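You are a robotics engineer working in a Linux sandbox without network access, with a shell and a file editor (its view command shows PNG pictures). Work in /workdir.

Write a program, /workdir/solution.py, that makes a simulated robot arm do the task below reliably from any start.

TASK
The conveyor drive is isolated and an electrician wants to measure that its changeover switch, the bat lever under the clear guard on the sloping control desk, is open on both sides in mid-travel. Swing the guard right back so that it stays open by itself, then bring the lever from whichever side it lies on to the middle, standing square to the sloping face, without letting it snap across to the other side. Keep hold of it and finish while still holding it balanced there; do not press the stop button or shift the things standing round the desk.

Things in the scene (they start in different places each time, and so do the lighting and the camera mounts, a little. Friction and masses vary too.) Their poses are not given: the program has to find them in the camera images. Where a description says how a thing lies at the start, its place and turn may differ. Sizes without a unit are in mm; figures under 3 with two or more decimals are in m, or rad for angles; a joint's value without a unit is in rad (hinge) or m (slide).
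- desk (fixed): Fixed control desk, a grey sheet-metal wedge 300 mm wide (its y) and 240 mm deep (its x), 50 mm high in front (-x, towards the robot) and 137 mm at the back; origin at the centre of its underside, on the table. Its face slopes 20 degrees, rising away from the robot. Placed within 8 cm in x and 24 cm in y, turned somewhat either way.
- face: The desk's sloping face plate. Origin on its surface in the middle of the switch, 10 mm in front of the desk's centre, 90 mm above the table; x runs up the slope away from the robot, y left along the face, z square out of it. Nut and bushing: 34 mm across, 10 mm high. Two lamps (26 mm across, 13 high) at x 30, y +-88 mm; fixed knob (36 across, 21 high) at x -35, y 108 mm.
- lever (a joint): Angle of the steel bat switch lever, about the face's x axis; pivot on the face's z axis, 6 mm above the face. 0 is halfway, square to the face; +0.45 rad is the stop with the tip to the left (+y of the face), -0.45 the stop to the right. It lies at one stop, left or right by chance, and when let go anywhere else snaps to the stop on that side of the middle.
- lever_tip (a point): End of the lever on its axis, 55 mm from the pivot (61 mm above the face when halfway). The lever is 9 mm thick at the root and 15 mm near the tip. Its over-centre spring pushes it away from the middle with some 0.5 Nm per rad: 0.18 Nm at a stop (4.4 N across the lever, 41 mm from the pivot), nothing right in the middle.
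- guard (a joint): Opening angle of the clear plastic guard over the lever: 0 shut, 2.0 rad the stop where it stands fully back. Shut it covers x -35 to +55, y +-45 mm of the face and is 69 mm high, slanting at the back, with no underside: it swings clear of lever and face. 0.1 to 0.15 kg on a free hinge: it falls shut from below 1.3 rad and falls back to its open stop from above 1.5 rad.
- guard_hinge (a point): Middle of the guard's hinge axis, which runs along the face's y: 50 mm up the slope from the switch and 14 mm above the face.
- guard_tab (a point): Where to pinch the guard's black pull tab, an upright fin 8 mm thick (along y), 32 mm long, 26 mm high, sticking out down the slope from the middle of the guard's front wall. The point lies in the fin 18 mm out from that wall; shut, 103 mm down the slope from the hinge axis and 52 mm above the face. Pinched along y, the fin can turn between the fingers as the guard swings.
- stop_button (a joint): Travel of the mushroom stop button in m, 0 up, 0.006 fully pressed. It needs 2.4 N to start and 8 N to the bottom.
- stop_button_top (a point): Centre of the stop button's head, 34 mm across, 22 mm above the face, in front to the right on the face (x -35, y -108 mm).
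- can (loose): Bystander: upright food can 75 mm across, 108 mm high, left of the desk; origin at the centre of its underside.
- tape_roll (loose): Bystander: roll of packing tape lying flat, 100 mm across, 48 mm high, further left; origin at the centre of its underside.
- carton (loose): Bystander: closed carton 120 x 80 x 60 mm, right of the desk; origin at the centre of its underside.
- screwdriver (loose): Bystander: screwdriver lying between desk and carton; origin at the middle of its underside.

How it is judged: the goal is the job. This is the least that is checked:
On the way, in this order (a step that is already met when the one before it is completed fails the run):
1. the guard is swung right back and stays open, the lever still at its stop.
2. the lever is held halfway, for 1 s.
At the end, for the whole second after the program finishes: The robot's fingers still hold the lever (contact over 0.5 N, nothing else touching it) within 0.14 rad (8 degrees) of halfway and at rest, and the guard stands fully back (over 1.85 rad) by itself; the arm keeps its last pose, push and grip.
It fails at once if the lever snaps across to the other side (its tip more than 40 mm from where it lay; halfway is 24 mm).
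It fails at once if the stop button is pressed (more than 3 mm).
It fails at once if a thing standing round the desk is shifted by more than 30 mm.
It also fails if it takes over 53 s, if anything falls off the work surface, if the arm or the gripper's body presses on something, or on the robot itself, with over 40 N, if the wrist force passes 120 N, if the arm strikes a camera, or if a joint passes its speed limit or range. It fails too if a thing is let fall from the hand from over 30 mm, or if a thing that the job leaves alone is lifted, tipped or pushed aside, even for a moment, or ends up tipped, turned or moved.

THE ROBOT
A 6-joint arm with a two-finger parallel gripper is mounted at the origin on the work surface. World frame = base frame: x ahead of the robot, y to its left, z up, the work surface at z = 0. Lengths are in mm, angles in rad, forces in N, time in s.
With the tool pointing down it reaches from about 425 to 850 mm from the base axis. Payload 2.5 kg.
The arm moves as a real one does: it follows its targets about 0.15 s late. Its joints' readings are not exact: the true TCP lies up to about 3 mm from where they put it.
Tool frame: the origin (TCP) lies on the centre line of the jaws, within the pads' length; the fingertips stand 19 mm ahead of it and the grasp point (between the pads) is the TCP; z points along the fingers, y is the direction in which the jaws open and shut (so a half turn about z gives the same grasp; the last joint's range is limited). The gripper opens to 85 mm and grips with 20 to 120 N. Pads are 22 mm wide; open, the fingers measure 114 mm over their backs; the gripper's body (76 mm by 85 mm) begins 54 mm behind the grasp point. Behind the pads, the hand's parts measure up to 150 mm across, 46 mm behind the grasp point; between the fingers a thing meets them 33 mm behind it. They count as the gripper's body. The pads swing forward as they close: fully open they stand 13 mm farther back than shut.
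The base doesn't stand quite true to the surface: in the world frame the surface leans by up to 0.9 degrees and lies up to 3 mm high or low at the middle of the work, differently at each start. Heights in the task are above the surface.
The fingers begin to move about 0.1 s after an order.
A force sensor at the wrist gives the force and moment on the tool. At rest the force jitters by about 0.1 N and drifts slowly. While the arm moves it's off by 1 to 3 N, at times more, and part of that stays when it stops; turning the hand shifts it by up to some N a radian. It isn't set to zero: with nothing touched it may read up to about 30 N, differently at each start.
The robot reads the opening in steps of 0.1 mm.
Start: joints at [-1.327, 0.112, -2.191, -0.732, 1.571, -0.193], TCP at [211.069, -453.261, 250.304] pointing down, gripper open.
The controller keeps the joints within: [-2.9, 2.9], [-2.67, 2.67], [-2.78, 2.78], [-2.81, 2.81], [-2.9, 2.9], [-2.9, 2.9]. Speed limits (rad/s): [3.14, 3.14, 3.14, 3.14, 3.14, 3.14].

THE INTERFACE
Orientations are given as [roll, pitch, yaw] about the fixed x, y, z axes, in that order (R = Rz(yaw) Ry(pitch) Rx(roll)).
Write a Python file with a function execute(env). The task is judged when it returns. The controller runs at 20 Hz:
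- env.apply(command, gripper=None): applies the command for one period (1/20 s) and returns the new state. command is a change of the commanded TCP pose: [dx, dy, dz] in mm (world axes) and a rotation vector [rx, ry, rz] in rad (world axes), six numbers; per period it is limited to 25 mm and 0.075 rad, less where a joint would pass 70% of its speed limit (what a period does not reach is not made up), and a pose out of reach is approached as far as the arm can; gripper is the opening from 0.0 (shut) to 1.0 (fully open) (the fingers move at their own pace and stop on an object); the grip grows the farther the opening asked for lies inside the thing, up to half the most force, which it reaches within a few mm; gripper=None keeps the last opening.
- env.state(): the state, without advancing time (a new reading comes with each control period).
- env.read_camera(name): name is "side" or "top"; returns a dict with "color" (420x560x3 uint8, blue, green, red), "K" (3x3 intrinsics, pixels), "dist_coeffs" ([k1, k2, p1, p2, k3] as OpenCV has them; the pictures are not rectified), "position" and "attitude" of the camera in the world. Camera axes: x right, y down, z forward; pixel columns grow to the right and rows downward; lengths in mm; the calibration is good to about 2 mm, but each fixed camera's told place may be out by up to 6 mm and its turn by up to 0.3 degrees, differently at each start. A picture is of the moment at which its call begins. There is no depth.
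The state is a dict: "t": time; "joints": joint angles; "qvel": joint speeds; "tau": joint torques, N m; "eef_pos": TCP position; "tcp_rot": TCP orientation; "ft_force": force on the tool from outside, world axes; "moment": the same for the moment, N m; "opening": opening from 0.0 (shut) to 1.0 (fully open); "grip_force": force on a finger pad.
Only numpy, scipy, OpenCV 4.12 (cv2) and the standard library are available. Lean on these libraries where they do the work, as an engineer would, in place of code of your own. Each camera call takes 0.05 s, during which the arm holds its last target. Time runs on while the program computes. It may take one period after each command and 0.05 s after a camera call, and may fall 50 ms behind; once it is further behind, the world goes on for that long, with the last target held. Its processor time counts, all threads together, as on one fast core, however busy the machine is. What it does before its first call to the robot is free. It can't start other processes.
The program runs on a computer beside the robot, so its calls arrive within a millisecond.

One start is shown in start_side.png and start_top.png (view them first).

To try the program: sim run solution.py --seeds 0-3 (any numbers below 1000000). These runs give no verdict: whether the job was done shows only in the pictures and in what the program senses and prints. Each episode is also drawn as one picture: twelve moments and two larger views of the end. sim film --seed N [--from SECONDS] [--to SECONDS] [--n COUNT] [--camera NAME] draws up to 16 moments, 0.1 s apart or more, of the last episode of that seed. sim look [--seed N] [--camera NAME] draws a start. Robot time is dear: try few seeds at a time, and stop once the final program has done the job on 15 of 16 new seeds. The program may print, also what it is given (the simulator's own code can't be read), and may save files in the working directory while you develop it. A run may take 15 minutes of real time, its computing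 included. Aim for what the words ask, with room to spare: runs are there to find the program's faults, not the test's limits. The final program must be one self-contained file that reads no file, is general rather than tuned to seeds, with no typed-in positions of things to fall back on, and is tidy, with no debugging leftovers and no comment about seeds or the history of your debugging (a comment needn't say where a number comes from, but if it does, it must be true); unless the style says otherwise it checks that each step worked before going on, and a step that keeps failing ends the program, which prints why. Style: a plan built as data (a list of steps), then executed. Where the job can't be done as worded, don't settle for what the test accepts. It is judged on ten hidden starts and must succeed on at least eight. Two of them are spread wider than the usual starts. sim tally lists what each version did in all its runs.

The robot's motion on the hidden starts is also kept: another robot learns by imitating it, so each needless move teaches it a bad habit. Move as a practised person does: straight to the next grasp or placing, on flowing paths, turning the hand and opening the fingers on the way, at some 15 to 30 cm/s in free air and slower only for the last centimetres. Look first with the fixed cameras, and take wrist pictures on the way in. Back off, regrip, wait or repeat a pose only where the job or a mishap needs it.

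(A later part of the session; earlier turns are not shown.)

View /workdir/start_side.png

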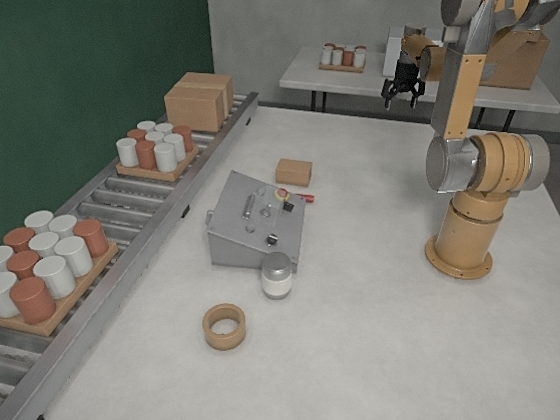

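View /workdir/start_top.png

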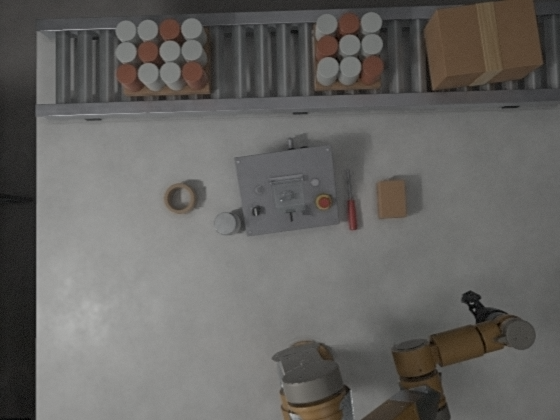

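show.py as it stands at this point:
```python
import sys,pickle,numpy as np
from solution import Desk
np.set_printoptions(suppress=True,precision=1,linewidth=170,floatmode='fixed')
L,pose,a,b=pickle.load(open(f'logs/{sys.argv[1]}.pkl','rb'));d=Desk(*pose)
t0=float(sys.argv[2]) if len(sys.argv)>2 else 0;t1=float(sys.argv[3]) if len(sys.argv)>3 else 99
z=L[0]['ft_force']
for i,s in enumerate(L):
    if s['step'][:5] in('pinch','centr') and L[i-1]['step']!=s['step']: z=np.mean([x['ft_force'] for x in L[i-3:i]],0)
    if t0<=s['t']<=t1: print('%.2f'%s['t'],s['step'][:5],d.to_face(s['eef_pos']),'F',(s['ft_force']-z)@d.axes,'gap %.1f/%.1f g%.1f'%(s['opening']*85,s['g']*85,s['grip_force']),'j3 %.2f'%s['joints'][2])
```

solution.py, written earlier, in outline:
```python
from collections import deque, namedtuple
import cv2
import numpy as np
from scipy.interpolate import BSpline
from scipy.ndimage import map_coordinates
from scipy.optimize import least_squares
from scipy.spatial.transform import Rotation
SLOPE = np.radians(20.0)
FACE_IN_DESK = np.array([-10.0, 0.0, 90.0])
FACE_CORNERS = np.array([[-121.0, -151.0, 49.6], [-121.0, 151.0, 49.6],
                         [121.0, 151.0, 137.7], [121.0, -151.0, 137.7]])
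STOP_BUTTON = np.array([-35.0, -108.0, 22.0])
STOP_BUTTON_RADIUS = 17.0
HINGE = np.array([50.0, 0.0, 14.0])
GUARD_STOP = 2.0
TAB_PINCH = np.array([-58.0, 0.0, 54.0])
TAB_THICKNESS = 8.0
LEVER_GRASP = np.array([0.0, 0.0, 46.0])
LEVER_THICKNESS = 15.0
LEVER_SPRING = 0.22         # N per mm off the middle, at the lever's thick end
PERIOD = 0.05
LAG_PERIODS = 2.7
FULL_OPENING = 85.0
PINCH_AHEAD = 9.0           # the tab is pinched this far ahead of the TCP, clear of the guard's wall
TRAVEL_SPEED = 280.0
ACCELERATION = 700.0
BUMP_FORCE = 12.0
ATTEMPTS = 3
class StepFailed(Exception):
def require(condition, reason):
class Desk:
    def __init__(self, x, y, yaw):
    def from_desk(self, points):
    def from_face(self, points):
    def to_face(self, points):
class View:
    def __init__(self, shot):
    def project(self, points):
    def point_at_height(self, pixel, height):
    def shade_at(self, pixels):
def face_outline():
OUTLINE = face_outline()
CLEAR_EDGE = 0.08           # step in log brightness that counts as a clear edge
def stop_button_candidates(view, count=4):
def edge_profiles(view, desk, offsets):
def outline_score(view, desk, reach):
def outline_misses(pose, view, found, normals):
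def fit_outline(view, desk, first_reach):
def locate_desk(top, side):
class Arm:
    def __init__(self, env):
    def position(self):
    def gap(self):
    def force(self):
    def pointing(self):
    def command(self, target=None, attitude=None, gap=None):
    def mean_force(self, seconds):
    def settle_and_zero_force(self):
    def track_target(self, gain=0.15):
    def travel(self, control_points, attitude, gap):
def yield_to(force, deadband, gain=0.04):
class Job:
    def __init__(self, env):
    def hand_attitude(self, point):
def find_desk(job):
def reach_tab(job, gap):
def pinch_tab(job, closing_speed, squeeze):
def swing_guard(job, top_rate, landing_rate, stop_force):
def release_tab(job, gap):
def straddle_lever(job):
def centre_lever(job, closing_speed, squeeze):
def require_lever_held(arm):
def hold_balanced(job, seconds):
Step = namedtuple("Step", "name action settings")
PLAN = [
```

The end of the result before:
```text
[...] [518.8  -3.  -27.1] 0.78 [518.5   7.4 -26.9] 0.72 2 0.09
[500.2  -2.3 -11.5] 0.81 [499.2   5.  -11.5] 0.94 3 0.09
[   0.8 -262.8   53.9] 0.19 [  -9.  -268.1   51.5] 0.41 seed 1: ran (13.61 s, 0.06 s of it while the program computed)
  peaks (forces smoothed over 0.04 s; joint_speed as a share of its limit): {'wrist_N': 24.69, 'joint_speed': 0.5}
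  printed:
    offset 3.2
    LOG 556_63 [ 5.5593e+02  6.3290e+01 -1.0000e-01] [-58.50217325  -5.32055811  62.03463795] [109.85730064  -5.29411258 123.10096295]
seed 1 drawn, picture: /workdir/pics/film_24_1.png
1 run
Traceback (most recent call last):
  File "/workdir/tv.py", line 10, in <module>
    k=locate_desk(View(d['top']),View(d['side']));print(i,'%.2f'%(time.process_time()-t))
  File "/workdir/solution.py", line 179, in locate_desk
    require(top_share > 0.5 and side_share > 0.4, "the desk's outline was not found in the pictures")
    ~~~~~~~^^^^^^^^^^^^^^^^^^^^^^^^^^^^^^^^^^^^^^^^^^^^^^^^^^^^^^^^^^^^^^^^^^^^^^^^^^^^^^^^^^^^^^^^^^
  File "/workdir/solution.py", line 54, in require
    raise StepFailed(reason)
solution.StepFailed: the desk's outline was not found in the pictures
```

```bash
cd /workdir; python3 show.py 556_63 2.8; python3 - <<'E'
from solution import *
import pickle
ims=[]
for i in range(20):
    d=pickle.load(open(f'data/s{i}.pkl','rb'));v=View(d['top'])
    c=stop_button_candidates(v,6)
    if i==4: print(np.round(c));p=np.array([323,204])+[10,35]
    else: p=v.project(c[0]).astype(int)
    ims.append(cv2.resize(v.color[p[1]-15:p[1]+15,p[0]-15:p[0]+15],None,fx=8,fy=8,interpolation=0))
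    if i==4: print(v.color[p[1],p[0]-12:p[0]+12].T)
cv2.imwrite('o.png',cv2.vconcat([cv2.hconcat(ims[r*5:r*5+5]) for r in range(4)]))
E
```

View /workdir/pics/film_24_1.png

View /workdir/o.png

```text
2.81 reach [-56.7   1.5  80.3] F [0.4 2.5 1.0] gap 38.0/38.0 g0.0 j3 -2.59
2.86 reach [-56.8   1.7  76.0] F [ 0.6  2.8 -0.2] gap 38.0/38.0 g0.0 j3 -2.58
2.91 reach [-56.9   1.7  72.4] F [0.2 2.2 0.4] gap 38.0/38.0 g0.0 j3 -2.58
2.96 reach [-57.0   1.7  69.6] F [-0.3  2.2  0.7] gap 38.0/38.0 g0.0 j3 -2.57
3.01 reach [-57.3   1.7  67.4] F [-0.1  2.5  0.6] gap 38.0/38.0 g0.0 j3 -2.57
3.06 reach [-57.6   1.6  65.6] F [0.2 2.2 0.3] gap 38.0/38.0 g0.0 j3 -2.57
3.11 reach [-57.9   1.4  64.1] F [0.5 2.3 0.3] gap 38.0/38.0 g0.0 j3 -2.57
3.16 reach [-58.2   1.0  63.0] F [0.6 2.4 0.3] gap 38.0/38.0 g0.0 j3 -2.56
3.21 reach [-58.3   0.8  62.5] F [ 0.5  2.5 -0.0] gap 38.0/38.0 g0.0 j3 -2.56
3.26 reach [-58.3   0.6  62.3] F [0.5 2.6 0.5] gap 38.0/38.0 g0.0 j3 -2.56
3.31 reach [-58.3   0.5  62.3] F [0.3 2.7 0.6] gap 38.0/38.0 g0.0 j3 -2.56
3.36 reach [-58.2   0.4  62.3] F [0.2 2.6 0.7] gap 38.0/38.0 g0.0 j3 -2.56
3.41 pinch [-58.3   0.3  62.3] F [ 0.2 -0.1  0.1] gap 38.0/36.3 g0.0 j3 -2.56
3.46 pinch [-58.3   0.3  62.2] F [ 0.1 -0.2  0.2] gap 38.0/34.5 g0.0 j3 -2.56
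3.51 pinch [-58.3   0.2  62.2] F [-0.1 -0.0  0.1] gap 36.3/32.8 g0.0 j3 -2.56
3.56 pinch [-58.3   0.2  62.1] F [ 0.1 -0.1  0.0] gap 34.6/31.0 g0.0 j3 -2.56
3.61 pinch [-58.4   0.1  62.1] F [ 0.0  0.0 -0.0] gap 32.8/29.3 g0.0 j3 -2.56
3.66 pinch [-58.4   0.1  62.0] F [-0.0 -0.1 -0.1] gap 31.1/27.6 g0.0 j3 -2.56
3.71 pinch [-58.4   0.1  62.0] F [ 0.1  0.0 -0.1] gap 29.4/25.8 g0.0 j3 -2.56
3.76 pinch [-58.4   0.1  62.0] F [ 0.0 -0.1 -0.1] gap 27.6/24.1 g0.0 j3 -2.56
3.81 pinch [-58.4   0.1  62.0] F [-0.0  0.0 -0.0] gap 25.9/22.3 g0.0 j3 -2.56
3.86 pinch [-58.5   0.1  61.9] F [ 0.1  0.1 -0.0] gap 24.2/20.6 g0.0 j3 -2.56
3.91 pinch [-58.5   0.1  61.9] F [0.0 0.0 0.1] gap 22.3/18.8 g0.0 j3 -2.56
3.96 pinch [-58.5   0.1  61.9] F [-0.1  0.1 -0.0] gap 20.6/17.1 g0.0 j3 -2.56
4.01 pinch [-58.5   0.0  61.9] F [-0.0  0.1 -0.0] gap 18.9/15.3 g0.0 j3 -2.56
4.06 pinch [-58.5  -0.6  61.9] F [-0.7 -1.7  1.1] gap 17.2/13.6 g0.7 j3 -2.56
4.11 pinch [-58.5  -1.4  61.9] F [-1.3 -4.0  2.0] gap 15.5/12.1 g1.9 j3 -2.56
4.16 pinch [-58.5  -2.2  61.9] F [-1.8 -6.3  3.3] gap 13.8/10.8 g3.0 j3 -2.56
4.21 pinch [-58.5  -2.9  61.9] F [-2.3 -8.2  3.6] gap 12.2/9.8 g3.9 j3 -2.56
4.26 pinch [-58.5  -3.5  61.9] F [-2.7 -9.6  3.8] gap 10.9/9.0 g4.6 j3 -2.57
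4.31 pinch [-58.5  -4.0  61.9] F [ -2.7 -10.2   3.9] gap 9.9/8.3 g5.0 j3 -2.57
4.36 pinch [-58.5  -4.4  61.9] F [ -2.7 -10.3   3.9] gap 9.1/7.8 g5.2 j3 -2.57
4.41 pinch [-58.5  -4.7  61.9] F [ -2.9 -10.2   4.0] gap 8.4/7.2 g5.1 j3 -2.57
4.46 pinch [-58.5  -4.9  61.9] F [-2.9 -9.5  4.0] gap 8.0/6.7 g8.1 j3 -2.57
4.51 pinch [-58.5  -5.0  62.0] F [-2.9 -8.6  4.1] gap 7.6/6.0 g18.1 j3 -2.57
4.56 pinch [-58.5  -5.0  62.0] F [-2.9 -7.9  4.4] gap 7.4/6.0 g29.9 j3 -2.57
4.61 pinch [-58.5  -5.1  62.0] F [-2.9 -7.0  4.4] gap 7.0/6.0 g44.1 j3 -2.57
4.66 pinch [-58.5  -5.1  62.0] F [-2.5 -6.2  4.0] gap 7.0/6.0 g44.6 j3 -2.57
4.71 pinch [-58.5  -5.1  62.0] F [-2.3 -5.6  3.9] gap 7.0/6.0 g44.6 j3 -2.57
4.76 pinch [-58.5  -5.1  62.0] F [-2.1 -4.7  3.7] gap 7.0/6.0 g44.6 j3 -2.57
4.81 pinch [-58.5  -5.2  62.0] F [-2.1 -3.9  3.6] gap 7.0/6.0 g44.5 j3 -2.57
4.86 pinch [-58.5  -5.2  62.0] F [-1.9 -3.3  3.4] gap 7.0/6.0 g44.5 j3 -2.57
4.91 pinch [-58.5  -5.2  62.0] F [-1.9 -3.6  3.5] gap 7.0/6.0 g44.5 j3 -2.57
4.96 pinch [-58.5  -5.2  62.0] F [-1.9 -3.9  3.7] gap 7.0/6.0 g44.5 j3 -2.57
5.01 pinch [-58.5  -5.2  62.0] F [-1.8 -3.9  3.8] gap 7.0/6.0 g44.6 j3 -2.57
5.06 pinch [-58.5  -5.2  62.0] F [-1.6 -4.1  4.1] gap 7.0/6.0 g44.6 j3 -2.57
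5.11 pinch [-58.5  -5.2  62.0] F [-1.4 -4.2  4.0] gap 7.0/6.0 g44.6 j3 -2.57
5.16 pinch [-58.5  -5.2  62.0] F [-1.4 -4.2  4.1] gap 7.0/6.0 g44.6 j3 -2.57
5.21 pinch [-58.5  -5.2  62.0] F [-1.2 -4.1  4.1] gap 7.0/6.0 g44.6 j3 -2.57
5.26 pinch [-58.5  -5.2  62.0] F [-1.1 -3.7  4.1] gap 7.0/6.0 g44.6 j3 -2.57
5.31 pinch [-58.5  -5.2  62.0] F [-1.0 -3.6  4.2] gap 7.0/6.0 g44.6 j3 -2.57
5.36 pinch [-58.5  -5.2  62.0] F [-0.7 -3.3  4.1] gap 7.0/6.0 g44.6 j3 -2.57
5.41 pinch [-58.5  -5.3  62.0] F [-0.6 -3.0  4.0] gap 7.0/6.0 g44.6 j3 -2.57
5.46 pinch [-58.5  -5.3  62.0] F [-0.3 -2.6  4.0] gap 7.0/6.0 g44.6 j3 -2.57
5.51 pinch [-58.5  -5.3  62.0] F [-0.0 -2.2  4.0] gap 7.0/6.0 g44.6 j3 -2.57
5.56 pinch [-58.5  -5.3  62.0] F [ 0.3 -1.8  3.9] gap 7.0/6.0 g44.6 j3 -2.57
5.61 pinch [-58.5  -5.3  62.0] F [ 0.3 -1.3  3.9] gap 7.0/6.0 g44.6 j3 -2.57
5.66 pinch [-58.5  -5.3  62.0] F [ 0.5 -0.9  3.9] gap 7.0/6.0 g44.6 j3 -2.57
5.71 swing [-58.5  -5.3  62.0] F [ 0.7 -0.5  3.7] gap 7.0/6.0 g44.6 j3 -2.57
5.76 swing [-58.5  -5.3  62.1] F [ 1.6 -0.0  2.7] gap 7.0/6.0 g44.5 j3 -2.57
5.81 swing [-58.5  -5.4  62.3] F [ 4.3  0.7 -3.3] gap 7.0/6.0 g44.0 j3 -2.57
5.86 swing [-57.9  -5.4  63.6] F [ 7.7  1.2 -7.1] gap 7.0/6.0 g43.6 j3 -2.57
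5.91 swing [-56.9  -5.4  66.1] F [  8.5   2.2 -11.2] gap 7.0/6.0 g43.2 j3 -2.57
5.96 swing [-55.2  -5.3  69.9] F [  6.7   1.2 -10.7] gap 7.0/6.0 g43.1 j3 -2.57
6.01 swing [-52.8  -5.3  74.8] F [ 6.3  1.3 -9.9] gap 7.0/6.0 g42.9 j3 -2.57
6.06 swing [-49.6  -5.3  80.6] F [ 5.2  0.5 -8.5] gap 7.0/6.0 g42.8 j3 -2.57
6.11 swing [-45.7  -5.3  86.7] F [-0.2  1.6 -6.7] gap 7.0/6.0 g42.8 j3 -2.57
6.16 swing [-41.1  -5.2  92.7] F [-4.3  0.4 -3.8] gap 7.0/6.0 g43.1 j3 -2.56
6.21 swing [-36.1  -5.2  98.5] F [-9.5 -0.2  1.6] gap 7.0/6.0 g43.5 j3 -2.55
6.26 swing [-30.6  -5.2 104.0] F [-13.3  -0.6   7.0] gap 7.0/6.0 g44.1 j3 -2.54
6.31 swing [-24.4  -5.1 109.3] F [-17.5  -1.9  11.0] gap 7.0/6.0 g44.9 j3 -2.53
6.36 swing [-17.5  -5.1 114.3] F [-19.4  -1.8  15.5] gap 7.0/6.0 g45.7 j3 -2.51
6.41 swing [ -9.7  -5.1 119.2] F [-17.6  -1.4  18.0] gap 7.0/6.0 g46.2 j3 -2.49
6.46 swing [ -1.4  -5.1 123.7] F [-14.3  -1.9  14.0] gap 7.0/6.0 g46.2 j3 -2.47
6.51 swing [  7.0  -5.1 127.5] F [-10.8  -1.7  10.6] gap 7.0/6.0 g45.8 j3 -2.44
6.56 swing [ 15.2  -5.2 130.6] F [-9.3 -0.2  9.0] gap 7.0/6.0 g45.5 j3 -2.42
6.61 swing [ 23.7  -5.2 133.1] F [-9.2 -0.7  7.6] gap 7.0/6.0 g45.5 j3 -2.39
6.66 swing [ 32.4  -5.2 135.0] F [-8.5 -1.5  8.8] gap 7.0/6.0 g45.7 j3 -2.36
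6.71 swing [ 41.2  -5.2 136.3] F [-7.6 -2.7 11.5] gap 7.0/6.0 g45.9 j3 -2.33
6.76 swing [ 50.0  -5.2 136.9] F [-5.7 -0.6  6.7] gap 7.0/6.0 g45.4 j3 -2.31
6.81 swing [ 58.8  -5.2 136.9] F [-6.4 -0.0  5.7] gap 7.0/6.0 g45.5 j3 -2.28
6.86 swing [ 67.7  -5.2 136.2] F [-4.9  0.7  7.6] gap 7.0/6.0 g45.7 j3 -2.25
6.91 swing [ 76.6  -5.2 134.8] F [-5.3 -0.4  8.6] gap 7.0/6.0 g46.0 j3 -2.22
6.96 swing [ 85.2  -5.2 132.8] F [-4.7  0.5 10.7] gap 7.0/6.0 g46.2 j3 -2.19
7.01 swing [ 93.2  -5.3 130.4] F [-2.9 -0.1 10.3] gap 7.0/6.0 g46.5 j3 -2.16
7.06 swing [ 99.9  -5.3 127.8] F [-1.3 -0.1 10.4] gap 7.0/6.0 g46.8 j3 -2.13
7.11 swing [105.4  -5.3 125.3] F [-0.9  1.2 11.8] gap 7.0/6.0 g47.0 j3 -2.11
7.16 swing [109.9  -5.3 123.1] F [-0.8  1.2 11.6] gap 7.0/6.0 g47.3 j3 -2.10
7.21 relea [113.3  -5.3 121.2] F [-0.2  0.1 10.7] gap 7.0/40.0 g47.4 j3 -2.09
7.26 relea [114.8  -5.3 120.3] F [ 4.1  1.0 13.5] gap 7.0/40.0 g47.9 j3 -2.08
7.31 relea [111.0  -5.3 119.4] F [-0.0 -0.2  1.6] gap 12.9/40.0 g0.0 j3 -2.09
7.36 relea [105.8  -5.4 117.2] F [-2.5 -0.4 -0.9] gap 20.1/40.0 g0.0 j3 -2.10
7.41 strad [105.1  -5.6 117.9] F [-0.5 -0.8 -0.2] gap 27.6/85.0 g0.0 j3 -2.10
7.46 strad [106.1  -5.6 119.6] F [ 0.7 -0.2  0.4] gap 35.1/85.0 g0.0 j3 -2.10
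7.51 strad [106.4  -5.7 121.6] F [ 0.3 -0.8 -0.3] gap 42.4/85.0 g0.0 j3 -2.11
7.56 strad [106.1  -5.7 124.8] F [ 0.0 -0.5 -0.8] gap 49.9/85.0 g0.0 j3 -2.11
7.61 strad [104.8  -5.5 129.2] F [ 0.5 -0.3 -0.8] gap 57.3/85.0 g0.0 j3 -2.12
7.66 strad [101.4  -5.4 133.9] F [ 0.7 -1.2  0.6] gap 64.5/85.0 g0.0 j3 -2.14
7.71 strad [ 95.8  -5.2 138.5] F [ 1.2 -0.4 -0.1] gap 71.5/85.0 g0.0 j3 -2.16
7.76 strad [ 88.4  -5.1 143.0] F [ 1.9 -1.9  1.9] gap 78.2/85.0 g0.0 j3 -2.19
7.81 strad [ 79.0  -5.0 146.5] F [0.9 0.4 2.6] gap 84.1/85.0 g0.0 j3 -2.23
7.86 strad [ 67.5  -4.9 148.1] F [-0.4  0.4  1.0] gap 85.0/85.0 g0.0 j3 -2.27
7.91 strad [ 54.7  -4.7 147.4] F [ 0.2 -0.4  1.9] gap 85.0/85.0 g0.0 j3 -2.32
7.96 strad [ 42.1  -4.7 145.0] F [0.5 1.0 1.9] gap 85.0/85.0 g0.0 j3 -2.36
8.01 strad [ 30.7  -4.5 139.8] F [-1.4  0.7  3.2] gap 85.0/85.0 g0.0 j3 -2.40
8.06 strad [ 20.5  -4.6 131.0] F [-2.5  1.8  1.8] gap 85.0/85.0 g0.0 j3 -2.43
8.11 strad [ 12.7  -4.8 119.6] F [-1.2  0.4  1.1] gap 85.0/85.0 g0.0 j3 -2.45
8.16 strad [  7.1  -5.0 107.5] F [-0.0 -0.7 -0.9] gap 85.0/85.0 g0.0 j3 -2.46
8.21 strad [ 3.2 -5.0 96.2] F [-0.7  1.1 -1.5] gap 85.0/85.0 g0.0 j3 -2.46
8.26 strad [ 0.2 -5.0 86.3] F [-1.2 -0.4 -0.6] gap 85.0/85.0 g0.0 j3 -2.45
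8.31 strad [-1.2 -5.0 78.1] F [-1.2  0.6  0.4] gap 85.0/85.0 g0.0 j3 -2.45
8.36 strad [-1.8 -4.9 71.4] F [-0.8 -0.2 -0.3] gap 85.0/85.0 g0.0 j3 -2.44
8.41 strad [-1.9 -4.8 65.8] F [ 0.6 -0.4  0.0] gap 85.0/85.0 g0.0 j3 -2.43
8.46 strad [-1.8 -4.8 61.3] F [-0.1 -0.1 -0.6] gap 85.0/85.0 g0.0 j3 -2.42
8.51 strad [-1.6 -4.7 57.6] F [-0.0 -0.1 -0.2] gap 85.0/85.0 g0.0 j3 -2.41
8.56 strad [-1.3 -4.7 54.5] F [-0.4  0.2 -0.1] gap 85.0/85.0 g0.0 j3 -2.41
8.61 strad [-1.0 -4.9 51.9] F [-0.3  0.4 -0.3] gap 85.0/85.0 g0.0 j3 -2.40
8.66 strad [-0.9 -5.1 49.6] F [-0.6 -0.1 -0.0] gap 85.0/85.0 g0.0 j3 -2.40
8.71 strad [-0.9 -5.3 47.7] F [-0.2 -0.4 -0.1] gap 85.0/85.0 g0.0 j3 -2.40
8.76 strad [-0.9 -5.5 46.3] F [ 0.2 -0.2 -0.2] gap 85.0/85.0 g0.0 j3 -2.39
8.81 strad [-1.0 -5.7 45.4] F [ 0.1 -0.1 -0.1] gap 85.0/85.0 g0.0 j3 -2.39
8.86 strad [-1.0 -5.7 45.1] F [-0.1 -0.3  0.2] gap 85.0/85.0 g0.0 j3 -2.39
8.91 strad [-1.0 -5.8 44.9] F [-0.3 -0.2  0.2] gap 85.0/85.0 g0.0 j3 -2.39
8.96 strad [-1.0 -5.8 44.9] F [-0.2 -0.1  0.3] gap 85.0/85.0 g0.0 j3 -2.39
9.01 centr [-1.0 -5.9 44.8] F [-0.0  0.0  0.0] gap 85.0/83.0 g0.0 j3 -2.39
9.06 centr [-1.0 -5.9 44.7] F [ 0.1  0.0 -0.1] gap 85.0/81.0 g0.0 j3 -2.39
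9.11 centr [-1.1 -5.9 44.6] F [ 0.2 -0.0  0.0] gap 83.0/79.0 g0.0 j3 -2.39
9.16 centr [-1.1 -5.9 44.6] F [0.2 0.1 0.1] gap 81.1/77.0 g0.0 j3 -2.39
9.21 centr [-1.2 -6.0 44.5] F [0.1 0.0 0.2] gap 79.1/75.0 g0.0 j3 -2.39
9.26 centr [-1.2 -6.0 44.4] F [0.2 0.1 0.1] gap 77.1/73.0 g0.0 j3 -2.39
9.31 centr [-1.2 -6.0 44.4] F [0.2 0.1 0.1] gap 75.0/71.0 g0.0 j3 -2.39
9.36 centr [-1.3 -6.0 44.4] F [0.1 0.0 0.0] gap 73.0/69.0 g0.0 j3 -2.39
9.41 centr [-1.3 -6.0 44.4] F [0.2 0.2 0.2] gap 71.1/67.0 g0.0 j3 -2.39
9.46 centr [-1.3 -6.0 44.3] F [ 0.1  0.1 -0.1] gap 69.1/65.0 g0.0 j3 -2.39
9.51 centr [-1.3 -6.0 44.3] F [0.1 0.1 0.1] gap 67.1/63.0 g0.0 j3 -2.39
9.56 centr [-1.3 -6.0 44.3] F [0.3 0.1 0.1] gap 65.0/61.0 g0.0 j3 -2.39
9.61 centr [-1.3 -6.0 44.3] F [0.2 0.1 0.1] gap 63.1/59.0 g0.0 j3 -2.39
9.66 centr [-1.3 -6.0 44.3] F [ 0.1 -0.0  0.2] gap 61.1/57.0 g0.0 j3 -2.39
9.71 centr [-1.3 -6.0 44.3] F [0.2 0.1 0.1] gap 59.1/55.0 g0.0 j3 -2.39
9.76 centr [-1.3 -5.7 44.4] F [-0.0  1.3  1.4] gap 57.2/53.0 g0.7 j3 -2.39
9.81 centr [-1.1 -4.9 44.7] F [-1.0  3.8  3.1] gap 55.2/51.0 g1.8 j3 -2.39
9.86 centr [-1.0 -4.0 44.9] F [-2.2  6.8  5.7] gap 53.2/49.0 g3.4 j3 -2.39
9.91 centr [-0.9 -3.1 45.2] F [-3.3  9.2  7.8] gap 51.2/47.0 g4.5 j3 -2.39
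9.96 centr [-0.7 -3.2 45.3] F [-2.4  8.8  8.0] gap 49.1/45.0 g4.4 j3 -2.39
10.01 centr [-0.6 -3.5 45.3] F [-1.1  7.7  7.2] gap 47.2/43.0 g3.9 j3 -2.39
10.06 centr [-0.5 -3.6 45.3] F [-0.4  7.3  6.6] gap 45.2/41.0 g3.5 j3 -2.39
10.11 centr [-0.4 -3.9 45.3] F [-0.1  6.5  6.0] gap 43.1/39.0 g3.2 j3 -2.39
10.16 centr [-0.4 -4.1 45.2] F [0.2 5.7 5.3] gap 41.1/37.0 g2.8 j3 -2.39
10.21 centr [-0.4 -4.3 45.2] F [0.5 5.2 4.9] gap 39.2/35.0 g2.5 j3 -2.39
10.26 centr [-0.4 -4.6 45.1] F [0.7 4.6 4.2] gap 37.2/33.0 g2.2 j3 -2.39
10.31 centr [-0.5 -4.8 45.1] F [0.7 4.1 3.5] gap 35.1/31.0 g2.0 j3 -2.39
10.36 centr [-0.5 -5.1 45.1] F [0.7 3.5 3.0] gap 33.1/29.0 g1.7 j3 -2.39
10.41 centr [-0.6 -5.4 45.0] F [0.5 2.8 2.3] gap 31.1/27.0 g1.4 j3 -2.39
10.46 centr [-0.6 -5.7 44.9] F [0.5 2.5 2.0] gap 29.2/25.0 g1.1 j3 -2.39
10.51 centr [-0.6 -5.8 44.9] F [0.6 1.9 1.5] gap 27.1/23.0 g0.9 j3 -2.39
10.56 centr [-0.6 -6.0 44.9] F [0.3 1.5 1.0] gap 25.1/21.0 g0.7 j3 -2.39
10.61 centr [-0.7 -6.1 44.8] F [0.4 1.4 0.7] gap 23.1/19.0 g0.5 j3 -2.39
10.66 centr [-0.7 -6.2 44.8] F [0.3 1.0 0.6] gap 21.2/17.0 g0.3 j3 -2.39
10.71 centr [-0.7 -6.3 44.8] F [0.3 0.6 0.2] gap 19.1/15.0 g0.2 j3 -2.39
10.76 centr [-0.8 -6.4 44.7] F [ 0.0  0.4 -0.2] gap 17.1/13.0 g0.0 j3 -2.39
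10.81 centr [-0.9 -6.5 44.6] F [ 0.0  0.2 -0.1] gap 15.1/11.0 g0.4 j3 -2.39
10.86 centr [-0.8 -6.4 44.7] F [-0.3  0.3  1.1] gap 13.7/11.0 g30.9 j3 -2.39
10.91 centr [-0.8 -6.3 44.8] F [-0.7  0.7  2.3] gap 13.0/11.0 g61.1 j3 -2.39
10.96 centr [-0.8 -6.3 44.8] F [-0.9  0.9  3.1] gap 13.0/11.0 g61.1 j3 -2.39
11.01 centr [-0.8 -6.3 44.8] F [-1.1  0.6  3.0] gap 13.0/11.0 g61.1 j3 -2.39
11.06 hold  [-0.8 -6.3 44.8] F [-1.1  0.7  3.0] gap 13.0/11.0 g61.1 j3 -2.39
11.11 hold  [-0.8 -6.3 44.7] F [-1.0  0.8  3.0] gap 13.0/11.0 g61.1 j3 -2.39
11.16 hold  [-0.8 -6.3 44.7] F [-1.0  0.7  2.8] gap 13.0/11.0 g61.1 j3 -2.39
11.21 hold  [-0.8 -6.3 44.7] F [-1.0  0.7  3.1] gap 13.0/11.0 g61.1 j3 -2.39
11.26 hold  [-0.8 -6.3 44.8] F [-1.0  0.7  3.0] gap 13.0/11.0 g61.1 j3 -2.39
11.31 hold  [-0.8 -6.3 44.8] F [-1.0  0.7  3.0] gap 13.0/11.0 g61.1 j3 -2.39
11.36 hold  [-0.8 -6.3 44.8] F [-1.0  0.7  3.0] gap 13.0/11.0 g61.1 j3 -2.39
11.41 hold  [-0.8 -6.3 44.8] F [-1.0  0.7  2.8] gap 13.0/11.0 g61.1 j3 -2.39
11.46 hold  [-0.8 -6.3 44.8] F [-1.0  0.7  3.0] gap 13.0/11.0 g61.1 j3 -2.39
11.51 hold  [-0.8 -6.3 44.8] F [-1.0  0.7  2.9] gap 13.0/11.0 g61.1 j3 -2.39
11.56 hold  [-0.8 -6.3 44.8] F [-1.0  0.7  2.9] gap 13.0/11.0 g61.1 j3 -2.39
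11.61 hold  [-0.8 -6.3 44.7] F [-1.1  0.7  3.0] gap 13.0/11.0 g61.1 j3 -2.39
11.66 hold  [-0.8 -6.3 44.8] F [-1.0  0.7  3.0] gap 13.0/11.0 g61.1 j3 -2.39
11.71 hold  [-0.8 -6.3 44.7] F [-1.0  0.7  2.9] gap 13.0/11.0 g61.1 j3 -2.39
11.76 hold  [-0.8 -6.3 44.8] F [-1.0  0.7  3.0] gap 13.0/11.0 g61.1 j3 -2.39
11.81 hold  [-0.8 -6.3 44.8] F [-1.1  0.7  2.9] gap 13.0/11.0 g61.1 j3 -2.39
11.86 hold  [-0.8 -6.3 44.8] F [-1.0  0.7  3.0] gap 13.0/11.0 g61.1 j3 -2.39
11.91 hold  [-0.8 -6.3 44.7] F [-1.0  0.7  3.0] gap 13.0/11.0 g61.1 j3 -2.39
11.96 hold  [-0.8 -6.3 44.8] F [-1.0  0.7  3.0] gap 13.0/11.0 g61.1 j3 -2.39
12.01 hold  [-0.8 -6.3 44.7] F [-1.0  0.6  3.0] gap 13.0/11.0 g61.1 j3 -2.39
12.06 hold  [-0.8 -6.3 44.8] F [-1.0  0.7  3.1] gap 13.0/11.0 g61.1 j3 -2.39
12.11 hold  [-0.8 -6.3 44.8] F [-1.1  0.6  3.0] gap 13.0/11.0 g61.1 j3 -2.39
12.16 hold  [-0.8 -6.3 44.8] F [-1.0  0.7  3.0] gap 13.0/11.0 g61.1 j3 -2.39
12.21 hold  [-0.8 -6.3 44.8] F [-1.1  0.8  3.0] gap 13.0/11.0 g61.1 j3 -2.39
12.26 hold  [-0.8 -6.3 44.8] F [-1.0  0.8  3.0] gap 13.0/11.0 g61.1 j3 -2.39
12.31 hold  [-0.8 -6.3 44.8] F [-1.0  0.8  2.9] gap 13.0/11.0 g61.1 j3 -2.39
[[  53. -370.   99.]
 [-111.  -78.   99.]
 [ 106. -530.   99.]
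 [  90. -447.   99.]
 [ 450.  -94.   99.]
 [-109.    2.   99.]]
[[ 83  81  74  68  69  62  57  65  84  93  92  90  91  85  86  79  68  77
   86  69  55  63  66  69]
 [ 84  84  79  77  80  75  70  75  91  97  95  93  94  89  92  88  80  92
  101  81  64  68  70  70]
 [ 82  83  80  80  89  89  89 100 120 128 128 125 125 120 122 114 102 108
  112  88  67  69  70  71]]
```

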